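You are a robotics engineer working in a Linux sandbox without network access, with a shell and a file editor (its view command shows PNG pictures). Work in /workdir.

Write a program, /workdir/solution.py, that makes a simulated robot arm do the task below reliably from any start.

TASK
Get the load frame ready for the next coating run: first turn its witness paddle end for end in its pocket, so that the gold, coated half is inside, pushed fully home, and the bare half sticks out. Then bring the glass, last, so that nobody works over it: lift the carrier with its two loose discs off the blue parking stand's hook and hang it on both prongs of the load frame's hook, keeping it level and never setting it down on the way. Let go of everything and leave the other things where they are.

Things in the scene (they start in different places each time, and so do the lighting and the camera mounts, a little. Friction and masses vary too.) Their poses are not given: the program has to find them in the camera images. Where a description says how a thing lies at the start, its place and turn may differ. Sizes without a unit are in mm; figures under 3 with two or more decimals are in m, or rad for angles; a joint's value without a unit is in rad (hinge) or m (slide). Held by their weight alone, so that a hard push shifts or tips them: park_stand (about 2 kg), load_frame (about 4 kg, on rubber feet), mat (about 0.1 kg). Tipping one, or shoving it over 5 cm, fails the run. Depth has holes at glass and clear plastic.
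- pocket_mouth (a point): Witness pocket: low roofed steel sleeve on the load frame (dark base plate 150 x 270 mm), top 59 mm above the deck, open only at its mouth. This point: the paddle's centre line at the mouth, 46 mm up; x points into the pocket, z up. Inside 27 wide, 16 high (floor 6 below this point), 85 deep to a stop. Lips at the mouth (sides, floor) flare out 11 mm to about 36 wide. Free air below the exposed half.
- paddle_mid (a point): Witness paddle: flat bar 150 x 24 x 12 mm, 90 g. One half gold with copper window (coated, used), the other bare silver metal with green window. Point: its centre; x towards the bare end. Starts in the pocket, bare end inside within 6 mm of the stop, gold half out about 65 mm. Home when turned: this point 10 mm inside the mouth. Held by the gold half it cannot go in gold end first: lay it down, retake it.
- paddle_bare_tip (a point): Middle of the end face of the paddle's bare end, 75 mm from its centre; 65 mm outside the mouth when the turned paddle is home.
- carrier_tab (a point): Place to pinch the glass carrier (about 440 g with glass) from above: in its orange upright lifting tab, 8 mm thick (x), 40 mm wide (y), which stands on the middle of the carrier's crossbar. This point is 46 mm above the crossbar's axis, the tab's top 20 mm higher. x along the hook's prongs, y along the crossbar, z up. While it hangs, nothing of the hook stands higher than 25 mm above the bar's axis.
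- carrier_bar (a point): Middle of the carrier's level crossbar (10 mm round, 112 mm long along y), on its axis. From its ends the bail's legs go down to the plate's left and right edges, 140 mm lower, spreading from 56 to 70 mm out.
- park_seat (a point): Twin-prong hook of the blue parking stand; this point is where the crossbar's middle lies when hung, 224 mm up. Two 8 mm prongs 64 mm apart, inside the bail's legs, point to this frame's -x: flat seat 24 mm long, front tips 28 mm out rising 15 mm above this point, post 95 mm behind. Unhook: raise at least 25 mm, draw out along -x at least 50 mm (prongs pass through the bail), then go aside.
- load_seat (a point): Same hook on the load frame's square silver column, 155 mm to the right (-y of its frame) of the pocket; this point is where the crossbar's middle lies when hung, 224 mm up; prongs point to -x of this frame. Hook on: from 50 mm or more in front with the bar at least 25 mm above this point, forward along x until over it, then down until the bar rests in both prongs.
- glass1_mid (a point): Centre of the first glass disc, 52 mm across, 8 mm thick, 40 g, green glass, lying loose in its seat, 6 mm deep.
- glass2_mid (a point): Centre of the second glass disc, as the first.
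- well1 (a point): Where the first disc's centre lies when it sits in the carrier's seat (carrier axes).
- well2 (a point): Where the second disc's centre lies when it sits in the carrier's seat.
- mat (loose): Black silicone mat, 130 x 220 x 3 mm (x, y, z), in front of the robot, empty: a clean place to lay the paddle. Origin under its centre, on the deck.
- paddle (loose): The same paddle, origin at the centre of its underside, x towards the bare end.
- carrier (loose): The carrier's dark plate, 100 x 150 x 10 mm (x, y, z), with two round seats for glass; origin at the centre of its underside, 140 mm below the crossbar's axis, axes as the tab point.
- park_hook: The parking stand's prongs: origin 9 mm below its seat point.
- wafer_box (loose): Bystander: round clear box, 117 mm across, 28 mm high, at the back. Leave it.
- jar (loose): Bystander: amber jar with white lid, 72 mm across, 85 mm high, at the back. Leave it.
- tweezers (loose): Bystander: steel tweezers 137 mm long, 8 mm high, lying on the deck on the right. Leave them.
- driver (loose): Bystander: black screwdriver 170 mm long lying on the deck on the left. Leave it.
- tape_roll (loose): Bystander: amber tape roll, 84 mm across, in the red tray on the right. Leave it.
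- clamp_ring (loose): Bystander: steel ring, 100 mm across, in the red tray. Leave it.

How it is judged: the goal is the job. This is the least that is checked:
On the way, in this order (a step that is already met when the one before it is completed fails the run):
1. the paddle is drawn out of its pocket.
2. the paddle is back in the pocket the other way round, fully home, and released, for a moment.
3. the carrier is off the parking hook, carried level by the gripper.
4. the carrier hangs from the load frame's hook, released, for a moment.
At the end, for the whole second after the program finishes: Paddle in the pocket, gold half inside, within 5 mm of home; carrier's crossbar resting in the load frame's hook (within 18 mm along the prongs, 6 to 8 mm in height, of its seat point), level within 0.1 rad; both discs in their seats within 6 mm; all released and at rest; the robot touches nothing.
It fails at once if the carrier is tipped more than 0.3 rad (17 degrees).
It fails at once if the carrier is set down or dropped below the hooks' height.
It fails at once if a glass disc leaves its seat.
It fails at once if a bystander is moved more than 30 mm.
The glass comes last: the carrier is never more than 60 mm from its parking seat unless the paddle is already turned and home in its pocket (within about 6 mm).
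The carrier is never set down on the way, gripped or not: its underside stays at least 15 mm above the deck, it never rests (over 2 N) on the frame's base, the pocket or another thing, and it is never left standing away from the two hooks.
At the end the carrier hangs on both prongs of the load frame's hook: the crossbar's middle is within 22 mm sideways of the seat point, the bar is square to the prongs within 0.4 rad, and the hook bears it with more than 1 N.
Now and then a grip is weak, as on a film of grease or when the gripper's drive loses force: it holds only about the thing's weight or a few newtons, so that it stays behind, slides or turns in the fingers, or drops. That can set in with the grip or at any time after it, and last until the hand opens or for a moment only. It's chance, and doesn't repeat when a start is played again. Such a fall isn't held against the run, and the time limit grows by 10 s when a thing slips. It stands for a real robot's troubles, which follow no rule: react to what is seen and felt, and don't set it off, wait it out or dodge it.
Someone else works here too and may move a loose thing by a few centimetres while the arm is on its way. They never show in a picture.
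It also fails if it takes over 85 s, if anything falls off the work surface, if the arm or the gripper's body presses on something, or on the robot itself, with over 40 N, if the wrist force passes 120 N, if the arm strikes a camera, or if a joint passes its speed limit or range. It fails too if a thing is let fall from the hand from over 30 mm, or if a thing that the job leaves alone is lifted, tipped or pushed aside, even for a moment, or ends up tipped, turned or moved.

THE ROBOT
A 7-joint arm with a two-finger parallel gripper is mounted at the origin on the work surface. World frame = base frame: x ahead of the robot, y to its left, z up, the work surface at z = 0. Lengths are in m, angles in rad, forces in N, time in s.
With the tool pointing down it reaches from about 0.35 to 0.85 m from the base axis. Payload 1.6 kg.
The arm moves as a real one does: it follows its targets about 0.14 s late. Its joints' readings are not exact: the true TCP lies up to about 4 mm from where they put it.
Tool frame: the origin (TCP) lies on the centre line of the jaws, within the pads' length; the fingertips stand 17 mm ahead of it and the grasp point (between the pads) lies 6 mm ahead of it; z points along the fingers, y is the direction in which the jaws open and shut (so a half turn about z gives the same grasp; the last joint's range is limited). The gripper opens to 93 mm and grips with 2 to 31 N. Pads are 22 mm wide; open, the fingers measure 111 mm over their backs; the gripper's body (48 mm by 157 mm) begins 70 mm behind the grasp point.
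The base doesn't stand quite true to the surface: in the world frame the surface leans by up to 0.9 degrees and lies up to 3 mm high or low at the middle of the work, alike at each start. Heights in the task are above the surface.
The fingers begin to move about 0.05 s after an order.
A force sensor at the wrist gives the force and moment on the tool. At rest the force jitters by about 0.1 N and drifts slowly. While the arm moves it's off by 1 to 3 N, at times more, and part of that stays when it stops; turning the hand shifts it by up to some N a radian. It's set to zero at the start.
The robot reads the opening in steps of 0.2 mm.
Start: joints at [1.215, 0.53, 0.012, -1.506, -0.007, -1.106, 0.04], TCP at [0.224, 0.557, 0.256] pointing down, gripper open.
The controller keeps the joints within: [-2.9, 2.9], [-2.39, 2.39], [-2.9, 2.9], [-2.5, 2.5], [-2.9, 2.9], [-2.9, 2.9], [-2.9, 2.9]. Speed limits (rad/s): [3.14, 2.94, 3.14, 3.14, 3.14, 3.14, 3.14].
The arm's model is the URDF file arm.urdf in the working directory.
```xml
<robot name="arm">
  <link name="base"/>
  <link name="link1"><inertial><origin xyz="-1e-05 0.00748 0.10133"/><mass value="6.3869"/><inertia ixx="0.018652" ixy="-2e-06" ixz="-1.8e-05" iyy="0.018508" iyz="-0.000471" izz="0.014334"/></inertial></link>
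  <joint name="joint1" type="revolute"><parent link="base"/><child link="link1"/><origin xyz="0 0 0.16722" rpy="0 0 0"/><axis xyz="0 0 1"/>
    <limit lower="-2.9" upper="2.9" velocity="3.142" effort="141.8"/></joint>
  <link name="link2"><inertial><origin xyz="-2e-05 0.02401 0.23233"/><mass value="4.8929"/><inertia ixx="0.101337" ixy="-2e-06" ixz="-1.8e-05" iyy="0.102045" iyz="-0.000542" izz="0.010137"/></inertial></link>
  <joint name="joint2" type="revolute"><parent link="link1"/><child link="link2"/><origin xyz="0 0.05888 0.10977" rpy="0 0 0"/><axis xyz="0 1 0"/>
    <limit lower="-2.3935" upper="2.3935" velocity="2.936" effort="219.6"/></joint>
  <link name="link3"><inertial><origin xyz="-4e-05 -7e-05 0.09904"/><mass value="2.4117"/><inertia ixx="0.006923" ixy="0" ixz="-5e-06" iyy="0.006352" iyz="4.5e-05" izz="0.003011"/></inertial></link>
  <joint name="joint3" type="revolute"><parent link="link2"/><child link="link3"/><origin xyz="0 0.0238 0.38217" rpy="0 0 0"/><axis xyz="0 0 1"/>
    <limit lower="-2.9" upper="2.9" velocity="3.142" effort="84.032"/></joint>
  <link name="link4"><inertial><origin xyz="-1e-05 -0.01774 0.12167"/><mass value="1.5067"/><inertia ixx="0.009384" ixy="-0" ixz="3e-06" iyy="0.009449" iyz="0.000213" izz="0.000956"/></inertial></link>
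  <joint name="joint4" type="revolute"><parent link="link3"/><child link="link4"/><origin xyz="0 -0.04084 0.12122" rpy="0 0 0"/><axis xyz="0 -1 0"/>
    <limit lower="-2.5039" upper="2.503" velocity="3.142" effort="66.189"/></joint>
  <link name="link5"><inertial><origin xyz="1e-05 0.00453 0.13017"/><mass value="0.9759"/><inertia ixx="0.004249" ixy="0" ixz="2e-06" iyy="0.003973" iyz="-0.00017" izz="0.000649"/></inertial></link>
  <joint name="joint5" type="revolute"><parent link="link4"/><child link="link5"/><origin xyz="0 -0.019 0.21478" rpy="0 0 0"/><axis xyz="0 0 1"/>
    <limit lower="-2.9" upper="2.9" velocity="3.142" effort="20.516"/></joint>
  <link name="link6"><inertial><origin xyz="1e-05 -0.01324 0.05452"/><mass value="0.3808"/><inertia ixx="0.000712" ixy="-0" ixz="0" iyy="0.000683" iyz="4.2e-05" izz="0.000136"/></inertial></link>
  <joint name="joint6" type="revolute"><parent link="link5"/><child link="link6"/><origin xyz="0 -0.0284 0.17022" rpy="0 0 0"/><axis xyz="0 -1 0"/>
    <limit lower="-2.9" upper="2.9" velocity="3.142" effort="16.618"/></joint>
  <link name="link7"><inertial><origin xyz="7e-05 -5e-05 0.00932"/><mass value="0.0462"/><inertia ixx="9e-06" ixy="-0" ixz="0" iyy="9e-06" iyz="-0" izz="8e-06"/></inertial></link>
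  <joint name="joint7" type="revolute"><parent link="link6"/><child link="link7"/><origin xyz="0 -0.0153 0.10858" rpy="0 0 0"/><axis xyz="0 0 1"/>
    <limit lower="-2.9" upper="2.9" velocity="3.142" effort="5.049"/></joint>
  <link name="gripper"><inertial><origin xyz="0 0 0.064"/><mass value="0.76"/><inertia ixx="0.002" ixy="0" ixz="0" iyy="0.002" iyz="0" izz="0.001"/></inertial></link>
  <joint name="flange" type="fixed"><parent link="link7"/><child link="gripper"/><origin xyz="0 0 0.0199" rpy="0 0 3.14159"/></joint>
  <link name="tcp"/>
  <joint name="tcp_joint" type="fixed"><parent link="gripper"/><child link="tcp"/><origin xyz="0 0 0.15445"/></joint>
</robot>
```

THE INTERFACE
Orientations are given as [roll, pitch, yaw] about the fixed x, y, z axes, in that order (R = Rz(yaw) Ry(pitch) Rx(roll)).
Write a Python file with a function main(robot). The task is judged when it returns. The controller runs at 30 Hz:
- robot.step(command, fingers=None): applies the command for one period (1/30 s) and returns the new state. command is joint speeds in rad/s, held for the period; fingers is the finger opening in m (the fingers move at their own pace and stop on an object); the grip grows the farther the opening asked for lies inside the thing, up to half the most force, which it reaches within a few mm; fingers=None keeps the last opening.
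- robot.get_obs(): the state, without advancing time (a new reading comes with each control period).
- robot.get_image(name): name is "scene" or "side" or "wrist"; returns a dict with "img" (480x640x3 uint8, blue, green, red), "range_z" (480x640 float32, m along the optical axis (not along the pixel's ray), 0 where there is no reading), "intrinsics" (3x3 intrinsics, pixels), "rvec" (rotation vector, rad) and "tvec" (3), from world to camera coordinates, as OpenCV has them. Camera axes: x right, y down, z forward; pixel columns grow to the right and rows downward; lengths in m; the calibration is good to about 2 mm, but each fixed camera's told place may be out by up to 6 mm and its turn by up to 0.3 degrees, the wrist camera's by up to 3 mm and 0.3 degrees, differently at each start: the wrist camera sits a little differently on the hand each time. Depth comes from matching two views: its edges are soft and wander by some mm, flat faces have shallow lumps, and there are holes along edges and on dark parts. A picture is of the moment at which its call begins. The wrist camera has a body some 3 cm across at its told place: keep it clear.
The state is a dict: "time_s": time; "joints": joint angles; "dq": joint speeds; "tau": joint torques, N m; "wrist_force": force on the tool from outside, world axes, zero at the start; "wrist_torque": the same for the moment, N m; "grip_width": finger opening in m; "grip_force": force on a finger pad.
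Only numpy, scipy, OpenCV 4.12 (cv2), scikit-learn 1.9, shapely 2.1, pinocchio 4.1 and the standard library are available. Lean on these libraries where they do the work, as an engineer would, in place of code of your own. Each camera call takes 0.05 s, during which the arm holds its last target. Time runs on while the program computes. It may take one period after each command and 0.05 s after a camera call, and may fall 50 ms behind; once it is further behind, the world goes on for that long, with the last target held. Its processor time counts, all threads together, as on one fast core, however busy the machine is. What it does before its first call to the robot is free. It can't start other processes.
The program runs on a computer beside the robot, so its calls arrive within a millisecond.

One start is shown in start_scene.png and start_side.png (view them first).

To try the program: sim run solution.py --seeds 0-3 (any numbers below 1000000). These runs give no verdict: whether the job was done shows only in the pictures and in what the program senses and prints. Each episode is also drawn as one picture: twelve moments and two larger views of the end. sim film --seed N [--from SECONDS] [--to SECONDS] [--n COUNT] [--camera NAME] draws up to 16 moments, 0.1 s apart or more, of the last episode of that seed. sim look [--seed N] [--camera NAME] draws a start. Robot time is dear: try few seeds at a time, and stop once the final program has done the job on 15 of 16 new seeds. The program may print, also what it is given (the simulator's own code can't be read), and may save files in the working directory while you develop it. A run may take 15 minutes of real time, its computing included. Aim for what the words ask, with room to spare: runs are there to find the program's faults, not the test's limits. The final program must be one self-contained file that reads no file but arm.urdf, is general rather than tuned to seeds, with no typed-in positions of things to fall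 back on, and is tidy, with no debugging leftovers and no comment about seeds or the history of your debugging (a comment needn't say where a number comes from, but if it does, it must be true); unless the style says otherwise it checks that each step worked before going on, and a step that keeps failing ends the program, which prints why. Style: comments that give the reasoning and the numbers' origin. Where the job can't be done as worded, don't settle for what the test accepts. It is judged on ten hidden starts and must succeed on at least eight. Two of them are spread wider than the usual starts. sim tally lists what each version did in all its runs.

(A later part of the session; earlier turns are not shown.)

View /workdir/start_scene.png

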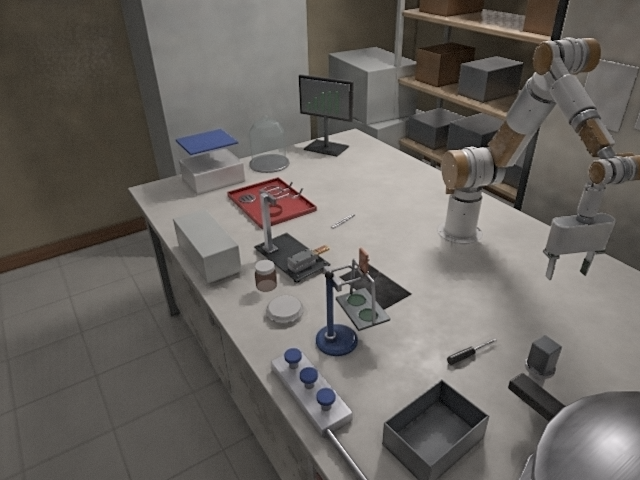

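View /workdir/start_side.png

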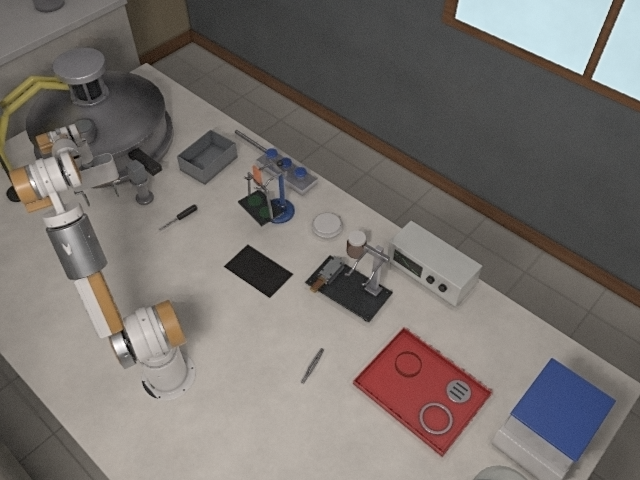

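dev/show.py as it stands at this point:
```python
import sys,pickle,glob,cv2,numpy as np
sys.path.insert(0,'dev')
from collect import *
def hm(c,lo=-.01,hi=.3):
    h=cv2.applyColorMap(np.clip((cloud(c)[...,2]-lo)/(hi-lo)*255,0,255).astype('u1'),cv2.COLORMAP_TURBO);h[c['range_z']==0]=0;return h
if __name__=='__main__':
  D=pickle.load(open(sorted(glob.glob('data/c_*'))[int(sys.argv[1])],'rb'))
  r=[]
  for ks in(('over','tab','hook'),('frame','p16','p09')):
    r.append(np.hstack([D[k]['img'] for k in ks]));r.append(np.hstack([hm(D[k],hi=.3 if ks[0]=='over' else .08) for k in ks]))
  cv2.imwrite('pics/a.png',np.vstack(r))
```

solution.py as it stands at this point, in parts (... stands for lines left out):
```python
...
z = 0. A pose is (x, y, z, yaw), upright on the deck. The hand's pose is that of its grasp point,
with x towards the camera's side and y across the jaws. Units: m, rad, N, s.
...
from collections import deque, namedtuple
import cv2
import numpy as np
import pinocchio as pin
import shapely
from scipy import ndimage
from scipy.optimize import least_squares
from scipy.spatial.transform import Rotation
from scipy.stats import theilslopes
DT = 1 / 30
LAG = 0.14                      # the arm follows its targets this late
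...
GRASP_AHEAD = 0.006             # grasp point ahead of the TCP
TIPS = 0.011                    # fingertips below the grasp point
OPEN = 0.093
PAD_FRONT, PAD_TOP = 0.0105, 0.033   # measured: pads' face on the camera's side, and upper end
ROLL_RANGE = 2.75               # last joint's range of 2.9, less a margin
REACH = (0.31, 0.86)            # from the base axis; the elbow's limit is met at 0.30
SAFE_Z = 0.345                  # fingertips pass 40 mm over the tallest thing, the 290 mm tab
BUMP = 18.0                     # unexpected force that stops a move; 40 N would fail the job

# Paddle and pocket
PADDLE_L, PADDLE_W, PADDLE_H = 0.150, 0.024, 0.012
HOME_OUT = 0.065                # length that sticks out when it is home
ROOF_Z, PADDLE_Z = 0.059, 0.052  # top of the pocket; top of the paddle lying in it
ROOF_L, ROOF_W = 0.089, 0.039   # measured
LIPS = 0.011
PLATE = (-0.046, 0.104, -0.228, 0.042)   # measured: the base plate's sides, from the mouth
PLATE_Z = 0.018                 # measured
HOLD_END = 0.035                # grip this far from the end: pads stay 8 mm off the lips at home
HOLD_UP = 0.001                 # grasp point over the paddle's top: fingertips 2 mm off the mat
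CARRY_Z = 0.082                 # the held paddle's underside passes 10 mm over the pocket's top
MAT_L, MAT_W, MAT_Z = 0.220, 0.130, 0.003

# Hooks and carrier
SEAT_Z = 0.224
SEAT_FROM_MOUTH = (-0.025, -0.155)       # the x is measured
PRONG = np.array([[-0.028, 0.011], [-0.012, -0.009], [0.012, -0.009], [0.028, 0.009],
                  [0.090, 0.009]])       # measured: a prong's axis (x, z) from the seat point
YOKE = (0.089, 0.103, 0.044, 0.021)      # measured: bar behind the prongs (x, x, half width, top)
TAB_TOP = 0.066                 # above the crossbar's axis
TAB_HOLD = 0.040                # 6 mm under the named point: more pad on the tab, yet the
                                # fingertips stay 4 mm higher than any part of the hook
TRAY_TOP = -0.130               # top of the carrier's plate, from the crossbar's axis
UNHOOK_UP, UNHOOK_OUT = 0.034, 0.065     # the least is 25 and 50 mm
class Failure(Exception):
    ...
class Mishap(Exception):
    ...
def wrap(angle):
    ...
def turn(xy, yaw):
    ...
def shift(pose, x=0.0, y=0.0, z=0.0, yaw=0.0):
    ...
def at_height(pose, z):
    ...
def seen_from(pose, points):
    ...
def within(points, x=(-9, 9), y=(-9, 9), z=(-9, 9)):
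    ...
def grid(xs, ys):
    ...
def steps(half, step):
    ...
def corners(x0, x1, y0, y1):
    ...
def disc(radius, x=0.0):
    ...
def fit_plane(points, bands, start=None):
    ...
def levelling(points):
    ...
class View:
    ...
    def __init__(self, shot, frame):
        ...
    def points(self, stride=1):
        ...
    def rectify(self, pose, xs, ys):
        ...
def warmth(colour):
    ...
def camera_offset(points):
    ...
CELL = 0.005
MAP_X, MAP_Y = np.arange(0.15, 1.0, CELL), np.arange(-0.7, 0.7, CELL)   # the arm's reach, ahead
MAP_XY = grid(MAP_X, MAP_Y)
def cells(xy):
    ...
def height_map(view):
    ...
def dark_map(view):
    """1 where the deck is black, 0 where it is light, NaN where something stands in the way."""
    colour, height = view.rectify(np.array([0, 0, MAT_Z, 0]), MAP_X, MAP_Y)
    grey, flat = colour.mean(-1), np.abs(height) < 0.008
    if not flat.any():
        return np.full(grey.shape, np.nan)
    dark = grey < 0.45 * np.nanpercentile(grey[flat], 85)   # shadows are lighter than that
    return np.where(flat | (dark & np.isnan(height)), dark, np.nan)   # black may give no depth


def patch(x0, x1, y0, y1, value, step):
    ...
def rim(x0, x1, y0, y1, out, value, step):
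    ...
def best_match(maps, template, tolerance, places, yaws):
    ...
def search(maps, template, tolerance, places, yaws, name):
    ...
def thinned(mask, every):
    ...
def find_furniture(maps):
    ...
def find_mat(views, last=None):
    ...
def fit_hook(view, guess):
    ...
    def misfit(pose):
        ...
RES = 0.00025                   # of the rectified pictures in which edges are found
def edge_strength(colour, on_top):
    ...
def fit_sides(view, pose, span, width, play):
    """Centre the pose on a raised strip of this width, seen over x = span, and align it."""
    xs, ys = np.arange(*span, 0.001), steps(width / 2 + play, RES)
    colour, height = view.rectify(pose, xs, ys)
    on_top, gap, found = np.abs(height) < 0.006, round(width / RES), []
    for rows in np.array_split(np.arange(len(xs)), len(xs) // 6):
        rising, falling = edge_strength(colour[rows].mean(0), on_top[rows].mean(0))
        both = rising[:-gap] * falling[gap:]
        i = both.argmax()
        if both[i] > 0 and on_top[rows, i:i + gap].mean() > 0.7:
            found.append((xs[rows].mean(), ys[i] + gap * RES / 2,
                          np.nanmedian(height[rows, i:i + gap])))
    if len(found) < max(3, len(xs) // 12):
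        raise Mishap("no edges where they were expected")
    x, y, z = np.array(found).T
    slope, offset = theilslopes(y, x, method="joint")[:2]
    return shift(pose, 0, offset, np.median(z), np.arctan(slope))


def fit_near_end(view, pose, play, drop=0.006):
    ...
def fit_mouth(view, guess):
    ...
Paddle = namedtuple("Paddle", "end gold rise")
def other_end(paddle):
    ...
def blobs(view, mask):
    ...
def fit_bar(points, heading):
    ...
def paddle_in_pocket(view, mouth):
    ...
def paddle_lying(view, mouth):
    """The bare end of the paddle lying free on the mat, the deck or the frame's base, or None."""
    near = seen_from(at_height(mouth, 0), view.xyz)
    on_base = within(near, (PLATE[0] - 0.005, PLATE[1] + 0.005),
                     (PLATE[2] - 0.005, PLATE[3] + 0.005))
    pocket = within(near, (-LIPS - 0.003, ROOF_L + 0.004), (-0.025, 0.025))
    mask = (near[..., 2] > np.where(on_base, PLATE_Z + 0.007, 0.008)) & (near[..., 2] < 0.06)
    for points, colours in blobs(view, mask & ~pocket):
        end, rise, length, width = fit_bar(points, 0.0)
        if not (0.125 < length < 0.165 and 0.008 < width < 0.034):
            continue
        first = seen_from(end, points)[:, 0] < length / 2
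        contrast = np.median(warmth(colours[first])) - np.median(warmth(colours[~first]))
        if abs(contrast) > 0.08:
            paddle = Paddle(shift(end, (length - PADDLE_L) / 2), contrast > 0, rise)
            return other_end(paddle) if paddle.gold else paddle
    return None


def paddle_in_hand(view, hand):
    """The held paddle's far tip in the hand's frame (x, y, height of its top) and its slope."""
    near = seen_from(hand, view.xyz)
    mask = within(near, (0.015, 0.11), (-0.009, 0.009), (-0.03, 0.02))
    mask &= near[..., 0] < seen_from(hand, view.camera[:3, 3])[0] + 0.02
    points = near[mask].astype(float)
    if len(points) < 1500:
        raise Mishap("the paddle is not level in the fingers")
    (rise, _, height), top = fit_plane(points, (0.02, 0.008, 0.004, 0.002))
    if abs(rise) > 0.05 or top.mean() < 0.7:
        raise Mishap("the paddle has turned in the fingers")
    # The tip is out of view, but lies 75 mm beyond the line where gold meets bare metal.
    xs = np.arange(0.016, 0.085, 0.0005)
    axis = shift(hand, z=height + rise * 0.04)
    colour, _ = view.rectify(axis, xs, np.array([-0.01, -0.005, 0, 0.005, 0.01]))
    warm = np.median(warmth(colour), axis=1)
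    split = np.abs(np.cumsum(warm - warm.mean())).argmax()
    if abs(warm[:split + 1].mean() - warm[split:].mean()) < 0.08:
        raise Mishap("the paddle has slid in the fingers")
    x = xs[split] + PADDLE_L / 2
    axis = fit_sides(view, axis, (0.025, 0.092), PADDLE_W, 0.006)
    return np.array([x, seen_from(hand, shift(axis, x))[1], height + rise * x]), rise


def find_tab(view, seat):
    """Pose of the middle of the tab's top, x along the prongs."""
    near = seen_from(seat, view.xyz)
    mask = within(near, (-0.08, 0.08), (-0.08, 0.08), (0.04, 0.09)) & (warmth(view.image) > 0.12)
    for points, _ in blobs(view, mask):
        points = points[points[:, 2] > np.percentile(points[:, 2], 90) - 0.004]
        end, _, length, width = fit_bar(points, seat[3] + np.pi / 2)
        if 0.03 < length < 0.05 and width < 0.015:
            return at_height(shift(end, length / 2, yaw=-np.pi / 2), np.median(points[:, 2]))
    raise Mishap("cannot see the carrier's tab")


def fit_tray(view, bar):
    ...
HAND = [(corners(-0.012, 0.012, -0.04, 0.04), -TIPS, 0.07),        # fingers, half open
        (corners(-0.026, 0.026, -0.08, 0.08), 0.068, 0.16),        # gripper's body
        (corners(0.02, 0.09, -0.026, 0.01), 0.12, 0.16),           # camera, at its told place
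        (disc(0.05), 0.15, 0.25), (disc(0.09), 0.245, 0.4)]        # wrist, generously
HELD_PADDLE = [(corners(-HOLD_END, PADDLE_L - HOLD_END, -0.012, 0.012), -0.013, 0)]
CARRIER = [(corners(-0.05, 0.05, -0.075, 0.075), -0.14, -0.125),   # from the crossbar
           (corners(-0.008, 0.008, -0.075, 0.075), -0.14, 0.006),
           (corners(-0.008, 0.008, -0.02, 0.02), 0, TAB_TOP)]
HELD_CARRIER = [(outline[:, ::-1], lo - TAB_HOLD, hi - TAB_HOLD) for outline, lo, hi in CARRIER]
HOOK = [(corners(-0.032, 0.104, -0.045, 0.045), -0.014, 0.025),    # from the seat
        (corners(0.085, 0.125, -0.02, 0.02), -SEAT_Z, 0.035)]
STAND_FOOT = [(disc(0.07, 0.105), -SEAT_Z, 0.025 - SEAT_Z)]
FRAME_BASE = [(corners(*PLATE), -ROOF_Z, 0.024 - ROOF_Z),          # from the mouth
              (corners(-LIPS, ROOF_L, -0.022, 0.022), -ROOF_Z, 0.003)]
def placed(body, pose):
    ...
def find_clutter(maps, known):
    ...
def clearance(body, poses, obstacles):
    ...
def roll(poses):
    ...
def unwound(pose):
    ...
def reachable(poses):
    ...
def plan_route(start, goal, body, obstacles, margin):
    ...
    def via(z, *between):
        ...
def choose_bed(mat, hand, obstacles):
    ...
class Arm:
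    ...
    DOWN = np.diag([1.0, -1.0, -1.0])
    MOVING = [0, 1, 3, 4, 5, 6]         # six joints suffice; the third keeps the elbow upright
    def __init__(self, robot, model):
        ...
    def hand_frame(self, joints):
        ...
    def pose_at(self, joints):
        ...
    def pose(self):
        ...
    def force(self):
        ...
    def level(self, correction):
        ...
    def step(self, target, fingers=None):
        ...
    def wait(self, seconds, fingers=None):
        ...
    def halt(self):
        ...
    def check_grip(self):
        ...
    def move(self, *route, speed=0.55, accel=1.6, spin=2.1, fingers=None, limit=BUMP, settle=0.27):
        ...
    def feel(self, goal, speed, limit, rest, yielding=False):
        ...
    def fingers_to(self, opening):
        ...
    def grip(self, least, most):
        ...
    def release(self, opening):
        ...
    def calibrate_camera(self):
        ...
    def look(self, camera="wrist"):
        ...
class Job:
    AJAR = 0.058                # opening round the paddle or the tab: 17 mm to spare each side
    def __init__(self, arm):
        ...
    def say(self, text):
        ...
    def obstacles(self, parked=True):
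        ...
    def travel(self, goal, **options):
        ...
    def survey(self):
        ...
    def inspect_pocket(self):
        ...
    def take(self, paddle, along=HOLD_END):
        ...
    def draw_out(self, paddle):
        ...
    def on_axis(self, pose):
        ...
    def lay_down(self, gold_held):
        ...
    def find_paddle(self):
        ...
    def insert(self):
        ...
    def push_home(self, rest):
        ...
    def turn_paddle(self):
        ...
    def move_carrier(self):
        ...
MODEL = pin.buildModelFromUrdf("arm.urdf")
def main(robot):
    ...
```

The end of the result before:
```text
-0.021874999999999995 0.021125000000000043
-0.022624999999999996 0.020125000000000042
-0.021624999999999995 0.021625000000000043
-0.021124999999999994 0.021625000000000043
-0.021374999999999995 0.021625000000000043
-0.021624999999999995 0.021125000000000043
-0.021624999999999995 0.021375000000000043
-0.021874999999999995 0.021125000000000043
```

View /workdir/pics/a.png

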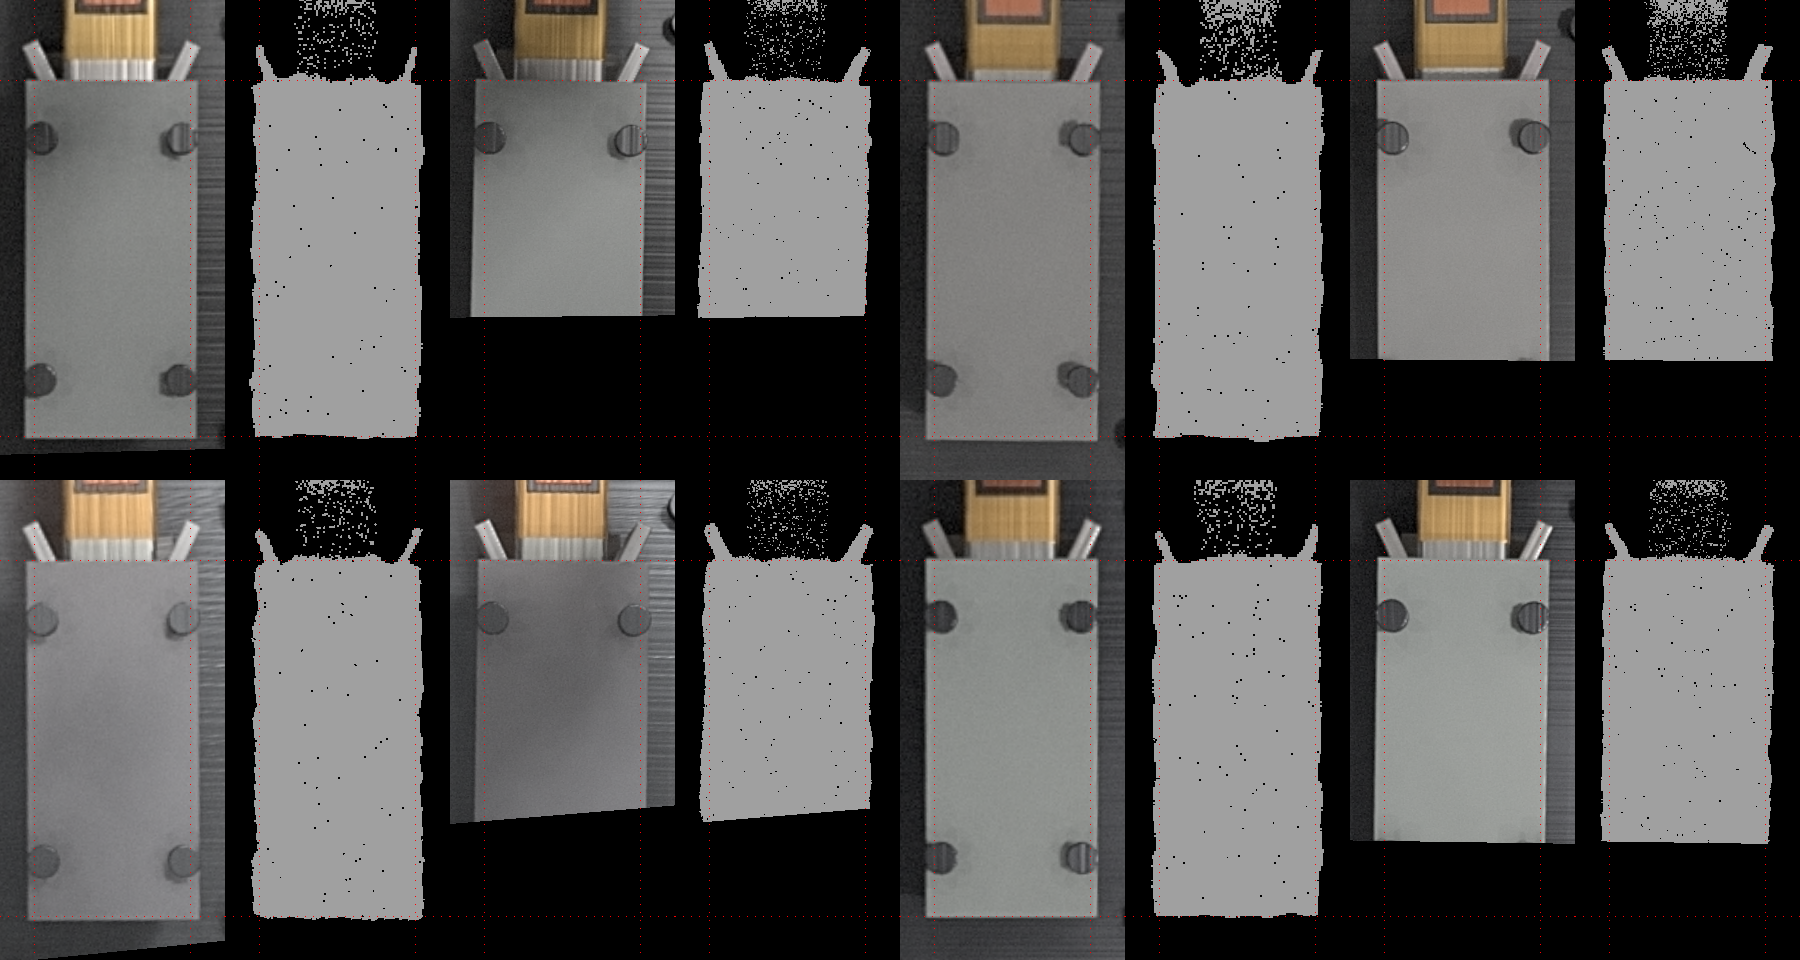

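```bash
cd /workdir; python3 - <<'E'
s=open('solution.py').read()
s=s.replace("ROOF_L, ROOF_W = 0.089, 0.039","ROOF_L, ROOF_W = 0.089, 0.043").replace("SEAT_FROM_MOUTH = (-0.025","SEAT_FROM_MOUTH = (-0.028")
s=s.replace("grey, flat = colour.mean(-1), np.abs(height) < 0.008","grey, flat = colour.max(-1), np.abs(height) < 0.008   # by its mean, red would be dark too")
s=s.replace("""            found.append((xs[rows].mean(), ys[i] + gap * RES / 2,
""","""            centre = np.average(ys[:-gap], weights=(both / both[i]) ** 6) + gap * RES / 2
            found.append((xs[rows].mean(), centre,
""")
open('solution.py','w').write(s)
E
python3 dev/off.py
cat > dev/harness.py <<'E'

import pickle, time, traceback
np.set_printoptions(precision=4, suppress=True, linewidth=170)
class Tap:
    def __init__(s, r): s.r=r; s.log=[]; s.shots=[]; s.job=None
    def get_obs(s): return s.r.get_obs()
    def get_image(s, n):
        o=s.r.get_obs(); im=s.r.get_image(n); a=s.job.arm
        s.shots.append(dict(name=n,shot=im,obs=o,deck=a.deck.copy(),eye=a.eye.copy(),mouth=s.job.mouth,seat=s.job.seat,park=s.job.park,mat=s.job.mat)); return im
    def step(s, c, f=None):
        if FAULT: f=FAULT(s,f)
        o=s.r.step(c,f); s.log.append((o,s.job.arm.target.copy(),s.job.arm.deck)); return o
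FAULT=None
_Job=Job; _main=main
def main(robot):
    global Job
    tap=Tap(robot)
    class J(_Job):
        def __init__(s,*a): super().__init__(*a); tap.job=s
    Job=J
    try: _main(tap)
    except Exception: print(traceback.format_exc())
    name='data/r_%d.pkl'%(time.time()*1000%1e9); print(name,'eye',tap.job.arm.eye*1000)
    pickle.dump(dict(log=tap.log,shots=tap.shots),open(name,'wb'))
E
cat > dev/run.sh <<'E'
cd /workdir; cat solution.py dev/harness.py $2 > dev/logged.py; sim run dev/logged.py --seeds $1
E
sh dev/run.sh 0
```

```text

eye [ 0.4025  2.2333 -1.2116] mouth [0.636  0.2478 0.059  0.0892] park [ 0.4913 -0.2435  0.224  -0.3508] mat [ 0.511   0.059   0.003  -1.4108] 12 0.12363440499999978 0.017421018000000288 0.058566595999999915
seat [0.6353 0.086  0.2237 0.1161] [ 0.0134 -0.005  -0.0003  0.0269] 0.2290161209999999
frame [0.6477 0.2447 0.0585 0.1044] seat rel [ -28.9244 -156.5433  165.2149] 0.011676055870745022 paddle [-67.5534  -0.3708  -6.2401] -67.80335579736276 True 0.0005 0.093
p16 [0.6471 0.2437 0.0581 0.1014] seat rel [ -27.7241 -155.6526  165.5889] 0.014642336411239215 paddle [-67.0756  -0.0894  -6.3504] -67.32559101286833 True 0.0031 0.074
p09 [0.6461 0.2431 0.0581 0.1037] seat rel [ -27.0764 -155.1532  165.6162] 0.012415673109487865 paddle [-67.1958   0.0627  -6.3146] -66.94576391390261 True 0.0025 0.074
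tab [ 0.4995 -0.2431  0.2254 -0.2719] [0.0082 0.0004 0.0014 0.0789] [ 3.1468  4.9896 65.5249] 0.007137445665776121 [ 0.0012 -0.0074  0.0007]
tab2 [ 0.499  -0.2423  0.2257 -0.2713] [0.0077 0.0012 0.0017 0.0795] [ 4.9708  4.2824 65.2444] 0.018236007139408483 [ 0.0008 -0.0051  0.0007]
bed [ 0.4691  0.0928  0.016  -1.4108] 0.042804338999999914

eye [-1.2454  1.2911 -1.4003] mouth [ 0.5231 -0.1789  0.059  -0.1108] park [ 0.6226  0.1419  0.224  -0.1508] mat [ 0.474   0.081   0.003  -1.1908] 8 0.09238905100000006 0.023299670999999744 0.05137033300000038
seat [ 0.4722 -0.3361  0.2225 -0.1201] [-0.0059 -0.0062 -0.0015 -0.0093] 0.2009613400000001
frame [ 0.5196 -0.1834  0.0587 -0.1304] seat rel [ -27.1267 -157.5852  163.8298] 0.010316616878450091 paddle [-64.7347  -0.4416  -6.0076] -65.48469891486515 True 0.0093 0.073
p16 [ 0.5183 -0.1839  0.0586 -0.1251] seat rel [ -26.7113 -156.7392  163.9263] 0.005035559285351238 paddle [-64.9834   0.1546  -5.7836] -65.73339418557386 True 0.0003 0.067
p09 [ 0.5183 -0.1838  0.0587 -0.1287] seat rel [ -26.1486 -156.9303  163.8387] 0.008618299150874614 paddle [-65.5317  -0.2036  -5.7992] -66.03172199272214 True 0.0005 0.069
tab [ 0.6268  0.1403  0.2243 -0.2231] [ 0.0042 -0.0017  0.0003 -0.0723] [-3.7355 -1.441  66.335 ] 0.005596652928202772 [-0.0074  0.01    0.0001]
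tab2 [ 0.6271  0.1404  0.2243 -0.2253] [ 0.0045 -0.0015  0.0003 -0.0745] [-3.7554 -1.9048 66.1124] 0.0049655847361815275 [-0.0137  0.0122  0.0005]
bed [ 0.4257  0.1048  0.016  -1.1908] 0.06004384600000012

eye [ 0.1615 -0.7229 -0.1512] mouth [ 0.541  -0.0276  0.059   0.0292] park [0.6516 0.1516 0.224  0.2092] mat [ 0.417  -0.001   0.003   1.5692] 9 0.09260526200000019 0.02834019199999993 0.06113722700000057
seat [ 0.5103 -0.1996  0.2242 -0.0433] [-0.0072 -0.0163  0.0002 -0.0725] 0.21648233599999944
frame [ 0.542  -0.0453  0.0594 -0.0232] seat rel [ -28.1173 -154.9477  164.7477] -0.020075819288007567 paddle [-66.875    0.017   -6.1778] -68.12497268076287 True 0.0015 0.071
p16 [ 0.5418 -0.0458  0.0595 -0.0256] seat rel [ -27.4793 -154.5486  164.6867] -0.01762775887702279 paddle [-67.6065  -0.0031  -6.3451] -68.35647252646532 True 0.005 0.067
p09 [ 0.5415 -0.0458  0.0596 -0.0266] seat rel [ -27.0889 -154.6131  164.5273] -0.016711265753558146 paddle [-68.7861  -0.2171  -6.3568] -68.7861174039652 True 0.0036 0.067
tab [0.6534 0.1554 0.2238 0.1527] [ 0.0018  0.0038 -0.0002 -0.0565] [-4.1979  3.9205 65.532 ] 0.00799078539167919 [0.0016 0.003  0.0001]
tab2 [0.6543 0.1559 0.2237 0.1517] [ 0.0027  0.0043 -0.0003 -0.0575] [-4.6945  3.3666 65.4927] -0.007752722683634611 [-0.0086  0.0047  0.0005]
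bed [ 0.391  -0.0402  0.016   1.3692] 0.058000456000000256

eye [ 1.0481  1.8975 -0.1896] mouth [ 0.5714  0.3173  0.059  -0.2108] park [ 0.6709 -0.1242  0.224  -0.1708] mat [ 0.473  -0.087   0.003   1.4092] 9 0.0906452299999998 0.02654226199999954 0.058974156000000555
seat [ 0.5127  0.1656  0.2234 -0.161 ] [ 0.001  -0.006  -0.0006  0.0498] 0.2537853830000003
frame [ 0.5662  0.3142  0.059  -0.1686] seat rel [ -27.8125 -155.5015  164.4706] 0.007643335744996732 paddle [-65.8781   0.3972  -6.0236] -66.37810461193965 True -0.0023 0.072
p16 [ 0.5664  0.3137  0.0587 -0.1701] seat rel [ -27.84   -155.1253  164.7876] 0.009098937743163199 paddle [-67.5612   0.2748  -6.3128] -68.06115509408558 True 0.0061 0.067
p09 [ 0.5661  0.3138  0.0586 -0.1705] seat rel [ -27.532  -155.1091  164.848 ] 0.00947128238212075 paddle [-67.5141   0.1468  -6.1883] -68.01406250843779 True 0.0018 0.068
tab [ 0.6776 -0.135   0.2228 -0.0578] [ 0.0067 -0.0108 -0.0012  0.113 ] [ 0.6502  1.7783 65.1035] -0.00881961054787176 [0.0056 0.0014 0.0006]
tab2 [ 0.6774 -0.1352  0.2226 -0.0603] [ 0.0065 -0.011  -0.0014  0.1105] [ 1.8044  1.3072 65.2461] -0.014118188980200765 [ 0.003  -0.0031  0.0007]
bed [ 0.4794 -0.0475  0.016  -1.7324] 0.047488169999999386
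seed 0: ran (10.37 s)
  peaks (forces smoothed over 0.04 s; joint_speed as a share of its limit): {'wrist_N': 1.55, 'joint_speed': 0.31}
  printed:
      5.1 s  pocket [0.647  0.2434 0.0581 0.1039] Paddle(end=array([0.5802, 0.2364, 0.0519, 0.1039]), gold=np.True_, rise=np.float64(0.0023500597339614466)) out 0.06717877491145678 seat [-0.0274 -0.1553  0.1655]
      9.1 s  stopped: the paddle has slid in the fingers
    data/r_217088393.pkl eye [ 0.4405  2.2828 -1.2691]
seed 0 drawn, picture: /workdir/pics/film_6_0.png
1 run
```

```bash
cd /workdir; cat > dev/L.py <<'E'
import sys,pickle,glob,time,os;sys.path.insert(0,'.')
from solution import *
np.set_printoptions(precision=4,suppress=True,linewidth=170)
def load(n=None):
    f='data/r_%s.pkl'%n if n else max(glob.glob('data/r_*'),key=os.path.getmtime)
    return pickle.load(open(f,'rb'))
def view(s):
    class R:
        def get_obs(_): return s['obs']
        def get_image(_,n): return s['shot']
    a=Arm(R(),MODEL);a.deck=s['deck'];a.eye=s['eye'];return a.look(s['name']),a.pose
def sheet(D,t0=0,t1=999,out='pics/a.png',cols=4,sc=.75):
    ims=[]
    for s in D['shots']:
        if s['name']=='wrist' and t0<=s['obs']['time_s']<=t1:
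            im=s['shot']['img'].copy();cv2.putText(im,'%.1f'%s['obs']['time_s'],(5,25),0,.9,(0,255,255),2);ims.append(cv2.resize(im,None,fx=sc,fy=sc,interpolation=cv2.INTER_AREA))
    while len(ims)%cols: ims.append(ims[0]*0)
    cv2.imwrite(out,np.vstack([np.hstack(ims[i:i+cols]) for i in range(0,len(ims),cols)]))
def trace(D,t0,t1,k=2):
    class R:
        def get_obs(_): return D['log'][0][0]
    a=Arm(R(),MODEL)
    for o,t,d in D['log'][::k]:
        if t0<=o['time_s']<=t1:
            a.deck=d;p=a.pose_at(o['joints']);print('%.2f'%o['time_s'],(p[:3]*1000).round(1),'%.3f'%p[3],'lead',(seen_from(p,t)*1000).round(1),'F',np.r_[turn(o['wrist_force'],-p[3]),o['wrist_force'][2]].round(1),'M',np.r_[turn(o['wrist_torque'],-p[3]),o['wrist_torque'][2]].round(3),'w %.1f g %.1f'%(o['grip_width']*1000,o['grip_force']))
E
cd /workdir; python3 - <<'E'
exec(open('dev/L.py').read())
D=load();sheet(D,4,cols=3,sc=1);trace(D,6,9.2)
v,h=view(D['shots'][-1]);xs=np.arange(.016,.085,.002);c,hh=v.rectify(h,xs,np.array([-0.01,-0.005,0,0.005,0.01]));print(np.c_[xs,warmth(c),hh[:,2]])
E
```

View /workdir/pics/a.png

```text
6.05 [615.8 240.3  83.9] 0.104 lead [-0.8 -0.1 -2.4] F [ 1.  -1.2  0.2] M [-0.047 -0.029 -0.007] w 58.0 g 0.0
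6.12 [616.1 240.5  83.4] 0.104 lead [-1.1 -0.3 -4.6] F [ 1.  -0.9  0.2] M [-0.039 -0.036 -0.011] w 58.0 g 0.0
6.18 [616.2 240.6  81.4] 0.104 lead [-1.2 -0.3 -6.8] F [ 0.9 -1.1  0.8] M [-0.041 -0.027 -0.015] w 58.0 g 0.0
6.25 [616.  240.5  77.6] 0.104 lead [-1.  -0.3 -8.1] F [ 0.6 -1.2  0.5] M [-0.039 -0.022 -0.011] w 58.0 g 0.0
6.32 [615.6 240.4  72.4] 0.104 lead [-0.6 -0.2 -8.2] F [ 0.5 -1.5  0.6] M [-0.035 -0.028 -0.006] w 58.0 g 0.0
6.38 [615.2 240.2  66.6] 0.104 lead [-0.2 -0.1 -7.1] F [ 0.9 -1.3  0. ] M [-0.032 -0.032 -0.02 ] w 58.0 g 0.0
6.45 [614.8 240.1  61. ] 0.104 lead [ 0.3  0.  -5.2] F [ 1.  -0.8 -0.3] M [-0.035 -0.026 -0.014] w 58.0 g 0.0
6.52 [614.5 240.   56.6] 0.104 lead [ 0.5  0.1 -2.8] F [ 0.4 -1.5 -0.5] M [-0.041 -0.03  -0.011] w 58.0 g 0.0
6.58 [614.4 240.   53.8] 0.104 lead [ 0.6  0.1 -0.7] F [ 0.9 -1.2 -0.2] M [-0.034 -0.025 -0.013] w 58.0 g 0.0
6.65 [614.5 240.   52.7] 0.104 lead [0.5 0.  0.3] F [ 1.1 -1.1 -0.3] M [-0.041 -0.025 -0.011] w 58.0 g 0.0
6.72 [614.8 240.1  52.6] 0.104 lead [ 0.3 -0.   0.4] F [ 0.9 -1.1  0.1] M [-0.032 -0.035 -0.013] w 58.0 g 0.0
6.78 [614.9 240.2  52.7] 0.104 lead [ 0.1 -0.1  0.3] F [ 0.9 -0.9  0.1] M [-0.032 -0.033 -0.014] w 58.0 g 0.0
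6.85 [615.  240.2  52.8] 0.104 lead [ 0.1 -0.   0.2] F [ 1.3 -1.1  0.3] M [-0.031 -0.023 -0.011] w 51.5 g 0.0
6.92 [615.  240.1  53. ] 0.104 lead [-0.  -0.   0.1] F [ 0.8 -1.   0.1] M [-0.038 -0.027 -0.01 ] w 34.9 g 0.0
6.98 [615.1 240.1  53. ] 0.104 lead [-0.1 -0.  -0. ] F [ 0.8 -0.8 -0.4] M [-0.03  -0.009 -0.01 ] w 23.9 g 15.5
7.05 [615.1 240.1  53.1] 0.104 lead [-0.1 -0.  -0. ] F [ 1.1 -1.1 -0.5] M [-0.032 -0.019 -0.017] w 23.9 g 15.5
7.12 [615.1 240.1  53.1] 0.104 lead [-0.1 -0.  -0. ] F [ 1.  -1.  -0.6] M [-0.034 -0.016 -0.014] w 23.9 g 15.5
7.18 [615.1 240.1  53.1] 0.104 lead [-0.1 -0.   0.3] F [ 0.8 -0.8 -0.5] M [-0.032 -0.017 -0.017] w 23.9 g 15.5
7.25 [615.1 240.2  53.2] 0.104 lead [-0.1 -0.   1. ] F [ 0.9 -1.  -1. ] M [-0.04   0.001 -0.015] w 23.9 g 15.5
7.32 [615.1 240.1  53.6] 0.104 lead [-0.1 -0.   0.9] F [ 1.1 -1.1 -0.9] M [-0.042  0.004 -0.018] w 23.9 g 15.5
7.38 [615.1 240.1  54.2] 0.104 lead [-0.6 -0.   0.3] F [ 1.2 -1.3 -0.7] M [-0.035 -0.004 -0.016] w 23.9 g 15.5
7.45 [614.8 240.   54.6] 0.104 lead [-1.6  0.1 -0.1] F [ 1.3 -0.9 -0.6] M [-0.043 -0.022 -0.018] w 23.9 g 15.5
7.52 [613.8 239.6  54.6] 0.103 lead [-2.9  0.3 -0. ] F [ 1.4 -1.1 -0.8] M [-0.038 -0.014 -0.018] w 23.9 g 15.5
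7.58 [611.9 239.3  54.4] 0.103 lead [-4.4  0.5  0.2] F [ 1.8 -1.1 -1. ] M [-0.042 -0.024 -0.016] w 23.9 g 15.5
7.65 [608.9 239.   54.2] 0.103 lead [-5.9  0.5  0.3] F [ 1.  -1.3 -0.8] M [-0.042 -0.021 -0.02 ] w 23.9 g 15.5
7.72 [604.7 238.6  54.2] 0.103 lead [-7.5  0.4  0.4] F [ 1.5 -0.8 -1. ] M [-0.045 -0.029 -0.009] w 23.9 g 15.5
7.78 [599.4 238.2  54.3] 0.103 lead [-8.9  0.3  0.3] F [ 1.7 -0.7 -1.1] M [-0.039 -0.019 -0.015] w 23.9 g 15.5
7.85 [593.1 237.6  54.4] 0.104 lead [-10.2   0.2   0.1] F [ 1.7 -1.  -0.6] M [-0.04  -0.016 -0.014] w 23.9 g 15.5
7.92 [585.9 236.9  54.6] 0.104 lead [-11.2   0.1  -0.1] F [ 1.2  0.2 -0.2] M [-0.04  -0.018 -0.01 ] w 23.9 g 15.5
7.98 [578.1 236.2  54.7] 0.104 lead [-11.9   0.1  -0.2] F [ 0.6 -1.3 -0.9] M [-0.034 -0.009 -0.024] w 23.9 g 15.5
8.05 [569.7 235.3  54.8] 0.104 lead [-12.1   0.1  -0.3] F [ 1.1 -0.6 -1.4] M [-0.036 -0.01  -0.018] w 23.9 g 15.5
8.12 [561.2 234.4  54.9] 0.104 lead [-12.    0.1  -0.4] F [ 0.7 -0.8 -0.5] M [-0.043  0.008 -0.013] w 23.9 g 15.5
8.18 [552.7 233.5  55. ] 0.104 lead [-11.5   0.1  -0.5] F [ 1.  -0.7 -0.7] M [-0.038  0.007 -0.017] w 23.9 g 15.5
8.25 [544.5 232.7  55.1] 0.104 lead [-10.6   0.1  -0.6] F [ 1.2 -1.6 -0.7] M [-0.042  0.008 -0.016] w 23.9 g 15.5
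8.32 [536.9 231.9  55.2] 0.104 lead [-9.4  0.1 -0.6] F [ 0.9 -1.3 -0.7] M [-0.038  0.014 -0.012] w 23.9 g 15.5
8.38 [530.1 231.2  55.2] 0.104 lead [-8.   0.1 -0.7] F [ 0.5 -1.2 -0.3] M [-0.037  0.021 -0.012] w 23.9 g 15.5
8.45 [524.5 230.6  55.2] 0.104 lead [-6.5  0.  -0.7] F [ 0.4 -1.  -0.4] M [-0.041  0.016 -0.013] w 23.9 g 15.5
8.52 [519.9 230.2  55.1] 0.104 lead [-5.  -0.  -0.6] F [ 0.6 -0.7 -0.9] M [-0.043  0.023 -0.017] w 23.9 g 15.5
8.58 [516.5 229.8  54.9] 0.104 lead [-3.5 -0.  -0.4] F [ 1.  -0.9 -1.2] M [-0.04   0.021 -0.011] w 23.9 g 15.5
8.65 [514.2 229.6  54.8] 0.104 lead [-2.1  0.  -0.2] F [ 0.9 -1.8 -1.2] M [-0.038  0.019 -0.011] w 23.9 g 15.5
8.72 [512.8 229.4  54.6] 0.104 lead [-1.1  0.  -0.1] F [ 1.  -1.2 -0.5] M [-0.037  0.016 -0.015] w 23.9 g 15.5
8.78 [512.3 229.3  54.5] 0.104 lead [-0.5  0.1  0. ] F [ 1.4 -1.  -0.9] M [-0.041  0.006 -0.017] w 23.9 g 15.5
8.85 [512.2 229.3  54.4] 0.104 lead [-0.4  0.1  0.1] F [ 1.2 -1.  -0.9] M [-0.038  0.003 -0.01 ] w 23.9 g 15.5
8.92 [512.1 229.3  54.4] 0.104 lead [-0.4  0.1  0.1] F [ 1.1 -1.1 -0.8] M [-0.035 -0.003 -0.017] w 23.9 g 15.5
8.98 [512.1 229.3  54.4] 0.104 lead [-0.3  0.1  0.1] F [ 1.  -1.2 -0.6] M [-0.036 -0.006 -0.017] w 23.9 g 15.5
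[[ 0.016   0.3192  0.3201  0.3158  0.3304  0.297  -0.0029]
 [ 0.018   0.3329  0.3223  0.3661  0.3253  0.3003 -0.0018]
 [ 0.02    0.3371  0.3481  0.3458  0.3239  0.2902 -0.0014]
 [ 0.022   0.3301  0.3377  0.3056  0.3213  0.2855 -0.0014]
 [ 0.024   0.3154  0.3503  0.3395  0.3211  0.274  -0.0011]
 [ 0.026   0.0907  0.075   0.0839  0.0767  0.0918 -0.0026]
 [ 0.028   0.0367  0.0349  0.0429  0.0293  0.0298 -0.0012]
 [ 0.03    0.0385  0.0309  0.0354  0.0279  0.0272 -0.0023]
 [ 0.032   0.0385  0.0326  0.03    0.0312  0.0277 -0.0022]
 [ 0.034   0.0363  0.0317  0.0287  0.0301  0.0252 -0.002 ]
 [ 0.036   0.0325  0.03    0.0281  0.0269  0.023  -0.0015]
 [ 0.038   0.0332  0.0301  0.027   0.0321  0.0225 -0.0018]
 [ 0.04    0.0313  0.0291  0.0299  0.0284  0.024  -0.0011]
 [ 0.042   0.0307  0.0319  0.0321  0.0278  0.0239 -0.0016]
 [ 0.044   0.0298  0.0299  0.0261  0.0271  0.0231 -0.0011]
 [ 0.046   0.029   0.0294  0.028   0.0252  0.0238 -0.0011]
 [ 0.048   0.0304  0.0263  0.027   0.0265  0.021  -0.0023]
 [ 0.05    0.0257  0.0269  0.0268  0.0261  0.0233 -0.0022]
 [ 0.052   0.0252  0.0257  0.0275  0.026   0.0231 -0.001 ]
 [ 0.054   0.0256  0.0267  0.0252  0.0242  0.0224 -0.0016]
 [ 0.056   0.025   0.0265  0.0265  0.0252  0.022  -0.0021]
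 [ 0.058   0.0256  0.0255  0.0253  0.0254  0.0071 -0.0029]
 [ 0.06    0.0262  0.0269  0.0257  0.0254  0.0052 -0.0018]
 [ 0.062   0.0216  0.0075  0.0144  0.0099  0.0098 -0.0001]
 [ 0.064   0.0198 -0.0154 -0.0149 -0.0112  0.02   -0.0014]
 [ 0.066   0.0199 -0.0152 -0.0149 -0.0117  0.0196 -0.0012]
 [ 0.068   0.0192 -0.0157 -0.0149 -0.0101  0.0204 -0.0012]
 [ 0.07    0.0187 -0.0153 -0.016  -0.015   0.0109 -0.0004]
 [ 0.072   0.0196 -0.014  -0.009  -0.0155  0.0196 -0.0012]
 [ 0.074   0.0219 -0.015  -0.0154 -0.0147  0.0223  0.0006]
 [ 0.076   0.0214 -0.0226 -0.0179 -0.0125  0.0243 -0.0021]
 [ 0.078   0.02   -0.0158 -0.0142 -0.0133  0.0241 -0.001 ]
 [ 0.08    0.019  -0.0225 -0.0149 -0.0141  0.0244 -0.002 ]
 [ 0.082   0.0208 -0.0211 -0.0154 -0.0193  0.0245 -0.002 ]
 [ 0.084   0.0211 -0.0198 -0.0157 -0.0213  0.0279 -0.0007]]
```

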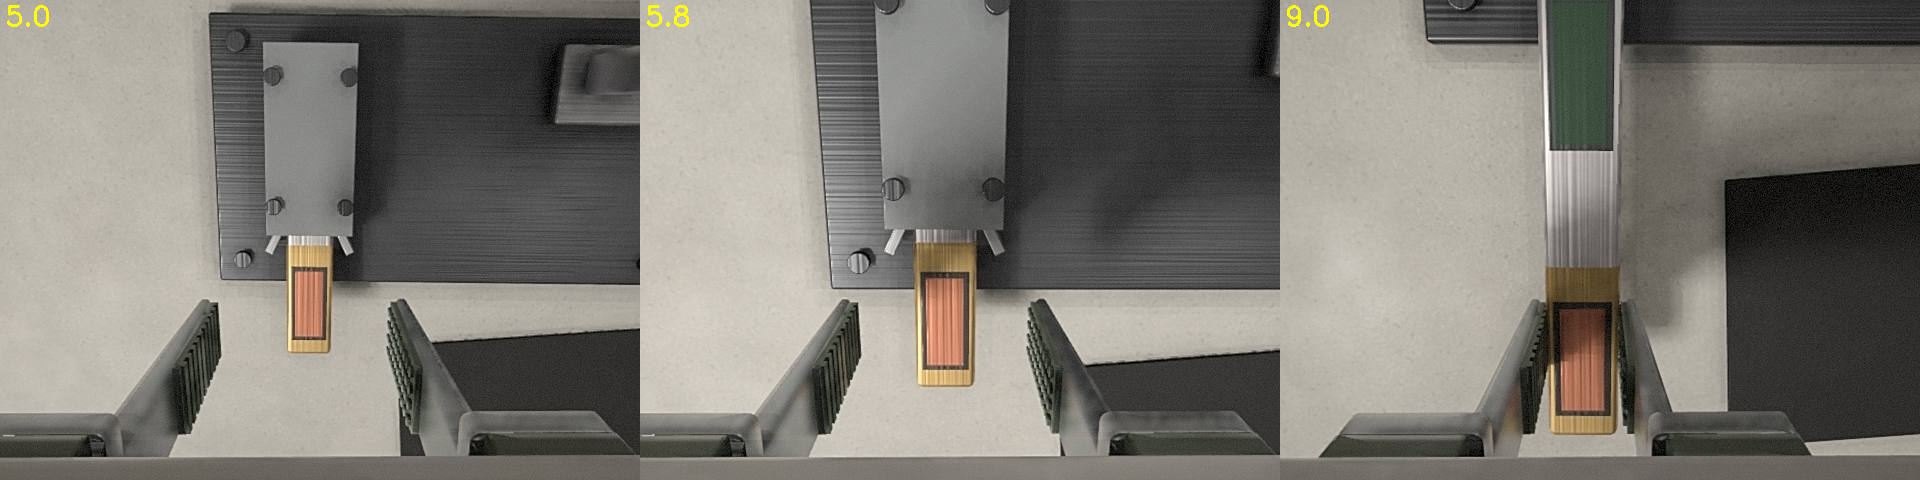

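```bash
cd /workdir; python3 - <<'E'
s=open('solution.py').read()
a=s.index("    # The tip is out of view");b=s.index("def find_tab")
s=s[:a]+'''    # The tip is out of view, but the other end shows between the fingers.
    end = fit_near_end(view, shift(hand, -HOLD_END, z=height - rise * HOLD_END), 0.008)
    x = seen_from(hand, end)[0] + PADDLE_L
    axis = fit_sides(view, shift(hand, z=height + rise * 0.06), (0.025, 0.092), PADDLE_W, 0.006)
    return np.array([x, seen_from(hand, shift(axis, x))[1], height + rise * x]), rise


'''+s[b:]
s=s.replace('''        first = seen_from(end, points)[:, 0] < length / 2
        contrast = np.median(warmth(colours[first])) - np.median(warmth(colours[~first]))
''','''        x, warm = seen_from(end, points)[:, 0], warmth(colours)
        contrast = np.median(warm[x < length / 3]) - np.median(warm[x > length * 2 / 3])
''')
open('solution.py','w').write(s)
E
sh dev/run.sh 0;python3 - <<'E'
exec(open('dev/L.py').read())
D=load();sheet(D,4,48,cols=5,sc=.6)
E
```

View /workdir/pics/a.png

```text
seed 0: stopped at 45.93 s: the program stopped with an error, or used up its computing time (45.93 s, 0.05 s of it while the program computed)
  peaks (forces smoothed over 0.04 s; joint_speed as a share of its limit): {'wrist_N': 24.36, 'joint_speed': 0.68}
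  printed:
    Traceback (most recent call last):
      File "/workdir/dev/logged.py", line 1023, in main
        pickle.dump(dict(log=tap.log,shots=tap.shots),open(name,'wb'))
        ~~~~~~~~~~~^^^^^^^^^^^^^^^^^^^^^^^^^^^^^^^^^^^^^^^^^^^^^^^^^^^
    OSError: [Errno 27] File too large
      5.1 s  pocket [0.647  0.2434 0.0582 0.1035] Paddle(end=array([0.5802, 0.2368, 0.052 , 0.1035]), gold=np.True_, rise=np.float64(-0.0002747342092691632)) out 0.06716795408308232 seat [-0.0273 -0.1552  0.1655]
      9.1 s  paddle drawn out
     13.9 s  paddle laid on the mat
     17.5 s  lying Paddle(end=array([ 0.4887, -0.0179,  0.0164,  1.7504]), gold=False, rise=np.float64(-0.004433631339372799))
     22.8 s  tip [115.25     0.6196  -1.2822] rise 0.009490835125801815
     30.0 s  pocket [0.647  0.2434 0.0581 0.1037] Paddle(end=array([0.5846, 0.2368, 0.0518, 0.1037]), gold=np.False_, rise=np.float64(0.008661893023122683)) out 0.06276347401426101 seat [-0.0273 -0.1553  0.1655]
     30.0 s  paddle turned and home: 62.8 mm stick out
     32.7 s  park [ 0.4992 -0.243   0.2259 -0.2734] tab [0.0031 0.0052 0.0656] -0.018571784145649473 tray [ 0.0029 -0.0089  0.0006]
     35.0 s  weight [-0.1275  0.0457 -4.8334] [-0.0017 -0.0082  0.    ]
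     38.9 s  front [-0.6158  0.0023 -4.9282] [-0.0023  0.0015 -0.0006]
     41.4 s  down True [-0.0001 -0.0003  0.0051]
     43.0 s  tab [ 0.5664  0.0494 65.6418] [-0.0017 -0.0039  0.0007]
     43.1 s  tab [ 0.705   0.0352 65.6919] [-0.0012 -0.003   0.0006]
     43.3 s  tab [ 0.6431  0.0808 65.6612] [-0.0013 -0.0036  0.0006]
     43.4 s  tab [ 0.6869  0.3605 65.6842] [-0.0012 -0.004   0.0006]
     43.6 s  tab [ 0.6259  0.4159 65.6891] [-0.0013 -0.0044  0.0006]
     43.7 s  tab [ 0.8138  0.0945 65.7152] [-0.0022 -0.0033  0.0006]
     43.9 s  tab [ 0.6812  0.2314 65.7123] [-0.0011 -0.0027  0.0006]
     44.0 s  tab [ 0.3801  0.2963 65.6963] [-0.0013 -0.0039  0.0006]
     44.2 s  tab [ 0.3915  0.3041 65.7038] [-0.0008 -0.0035  0.0006]
     44.3 s  tab [ 0.4798  0.3185 65.6476] [-0.001  -0.0033  0.0007]
     44.5 s  tab [ 0.6874  0.2017 65.6572] [-0.0012 -0.0046  0.0007]
     44.6 s  tab [ 0.6059 -0.0688 65.6741] [-0.0011 -0.0042  0.0007]
     44.8 s  tab [ 0.4905  0.1609 65.7104] [-0.0029 -0.0034  0.0006]
     44.9 s  tab [ 0.6526  0.598  65.6721] [-0.0006 -0.0039  0.0006]
     45.1 s  tab [ 0.6433 -0.0101 65.6989] [-0.0009 -0.0041  0.0007]
     45.2 s  tab [ 0.7115  0.4328 65.6845] [-0.0022 -0.0044  0.0007]
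     45.4 s  tab [ 0.4845  0.1697 65.7255] [-0.0009 -0.0037  0.0006]
     45.5 s  tab [ 0.5366  0.1644 65.6063] [-0.0024 -0.0038  0.0007]
     45.7 s  tab [ 0.6681  0.3172 65.6508] [-0.0011 -0.0037  0.0007]
     45.8 s  tab [ 0.6392  0.53   65.6627] [-0.0019 -0.0037  0.0007]
     45.9 s  hook [-0.0021  0.0005  0.0001]
    data/r_217284895.pkl eye [ 0.4405  2.2828 -1.2691]
seed 0 drawn, picture: /workdir/pics/film_7_0.png
1 run
Traceback (most recent call last):
  File "<stdin>", line 2, in <module>
  File "<string>", line 6, in load
_pickle.UnpicklingError: pickle data was truncated
```

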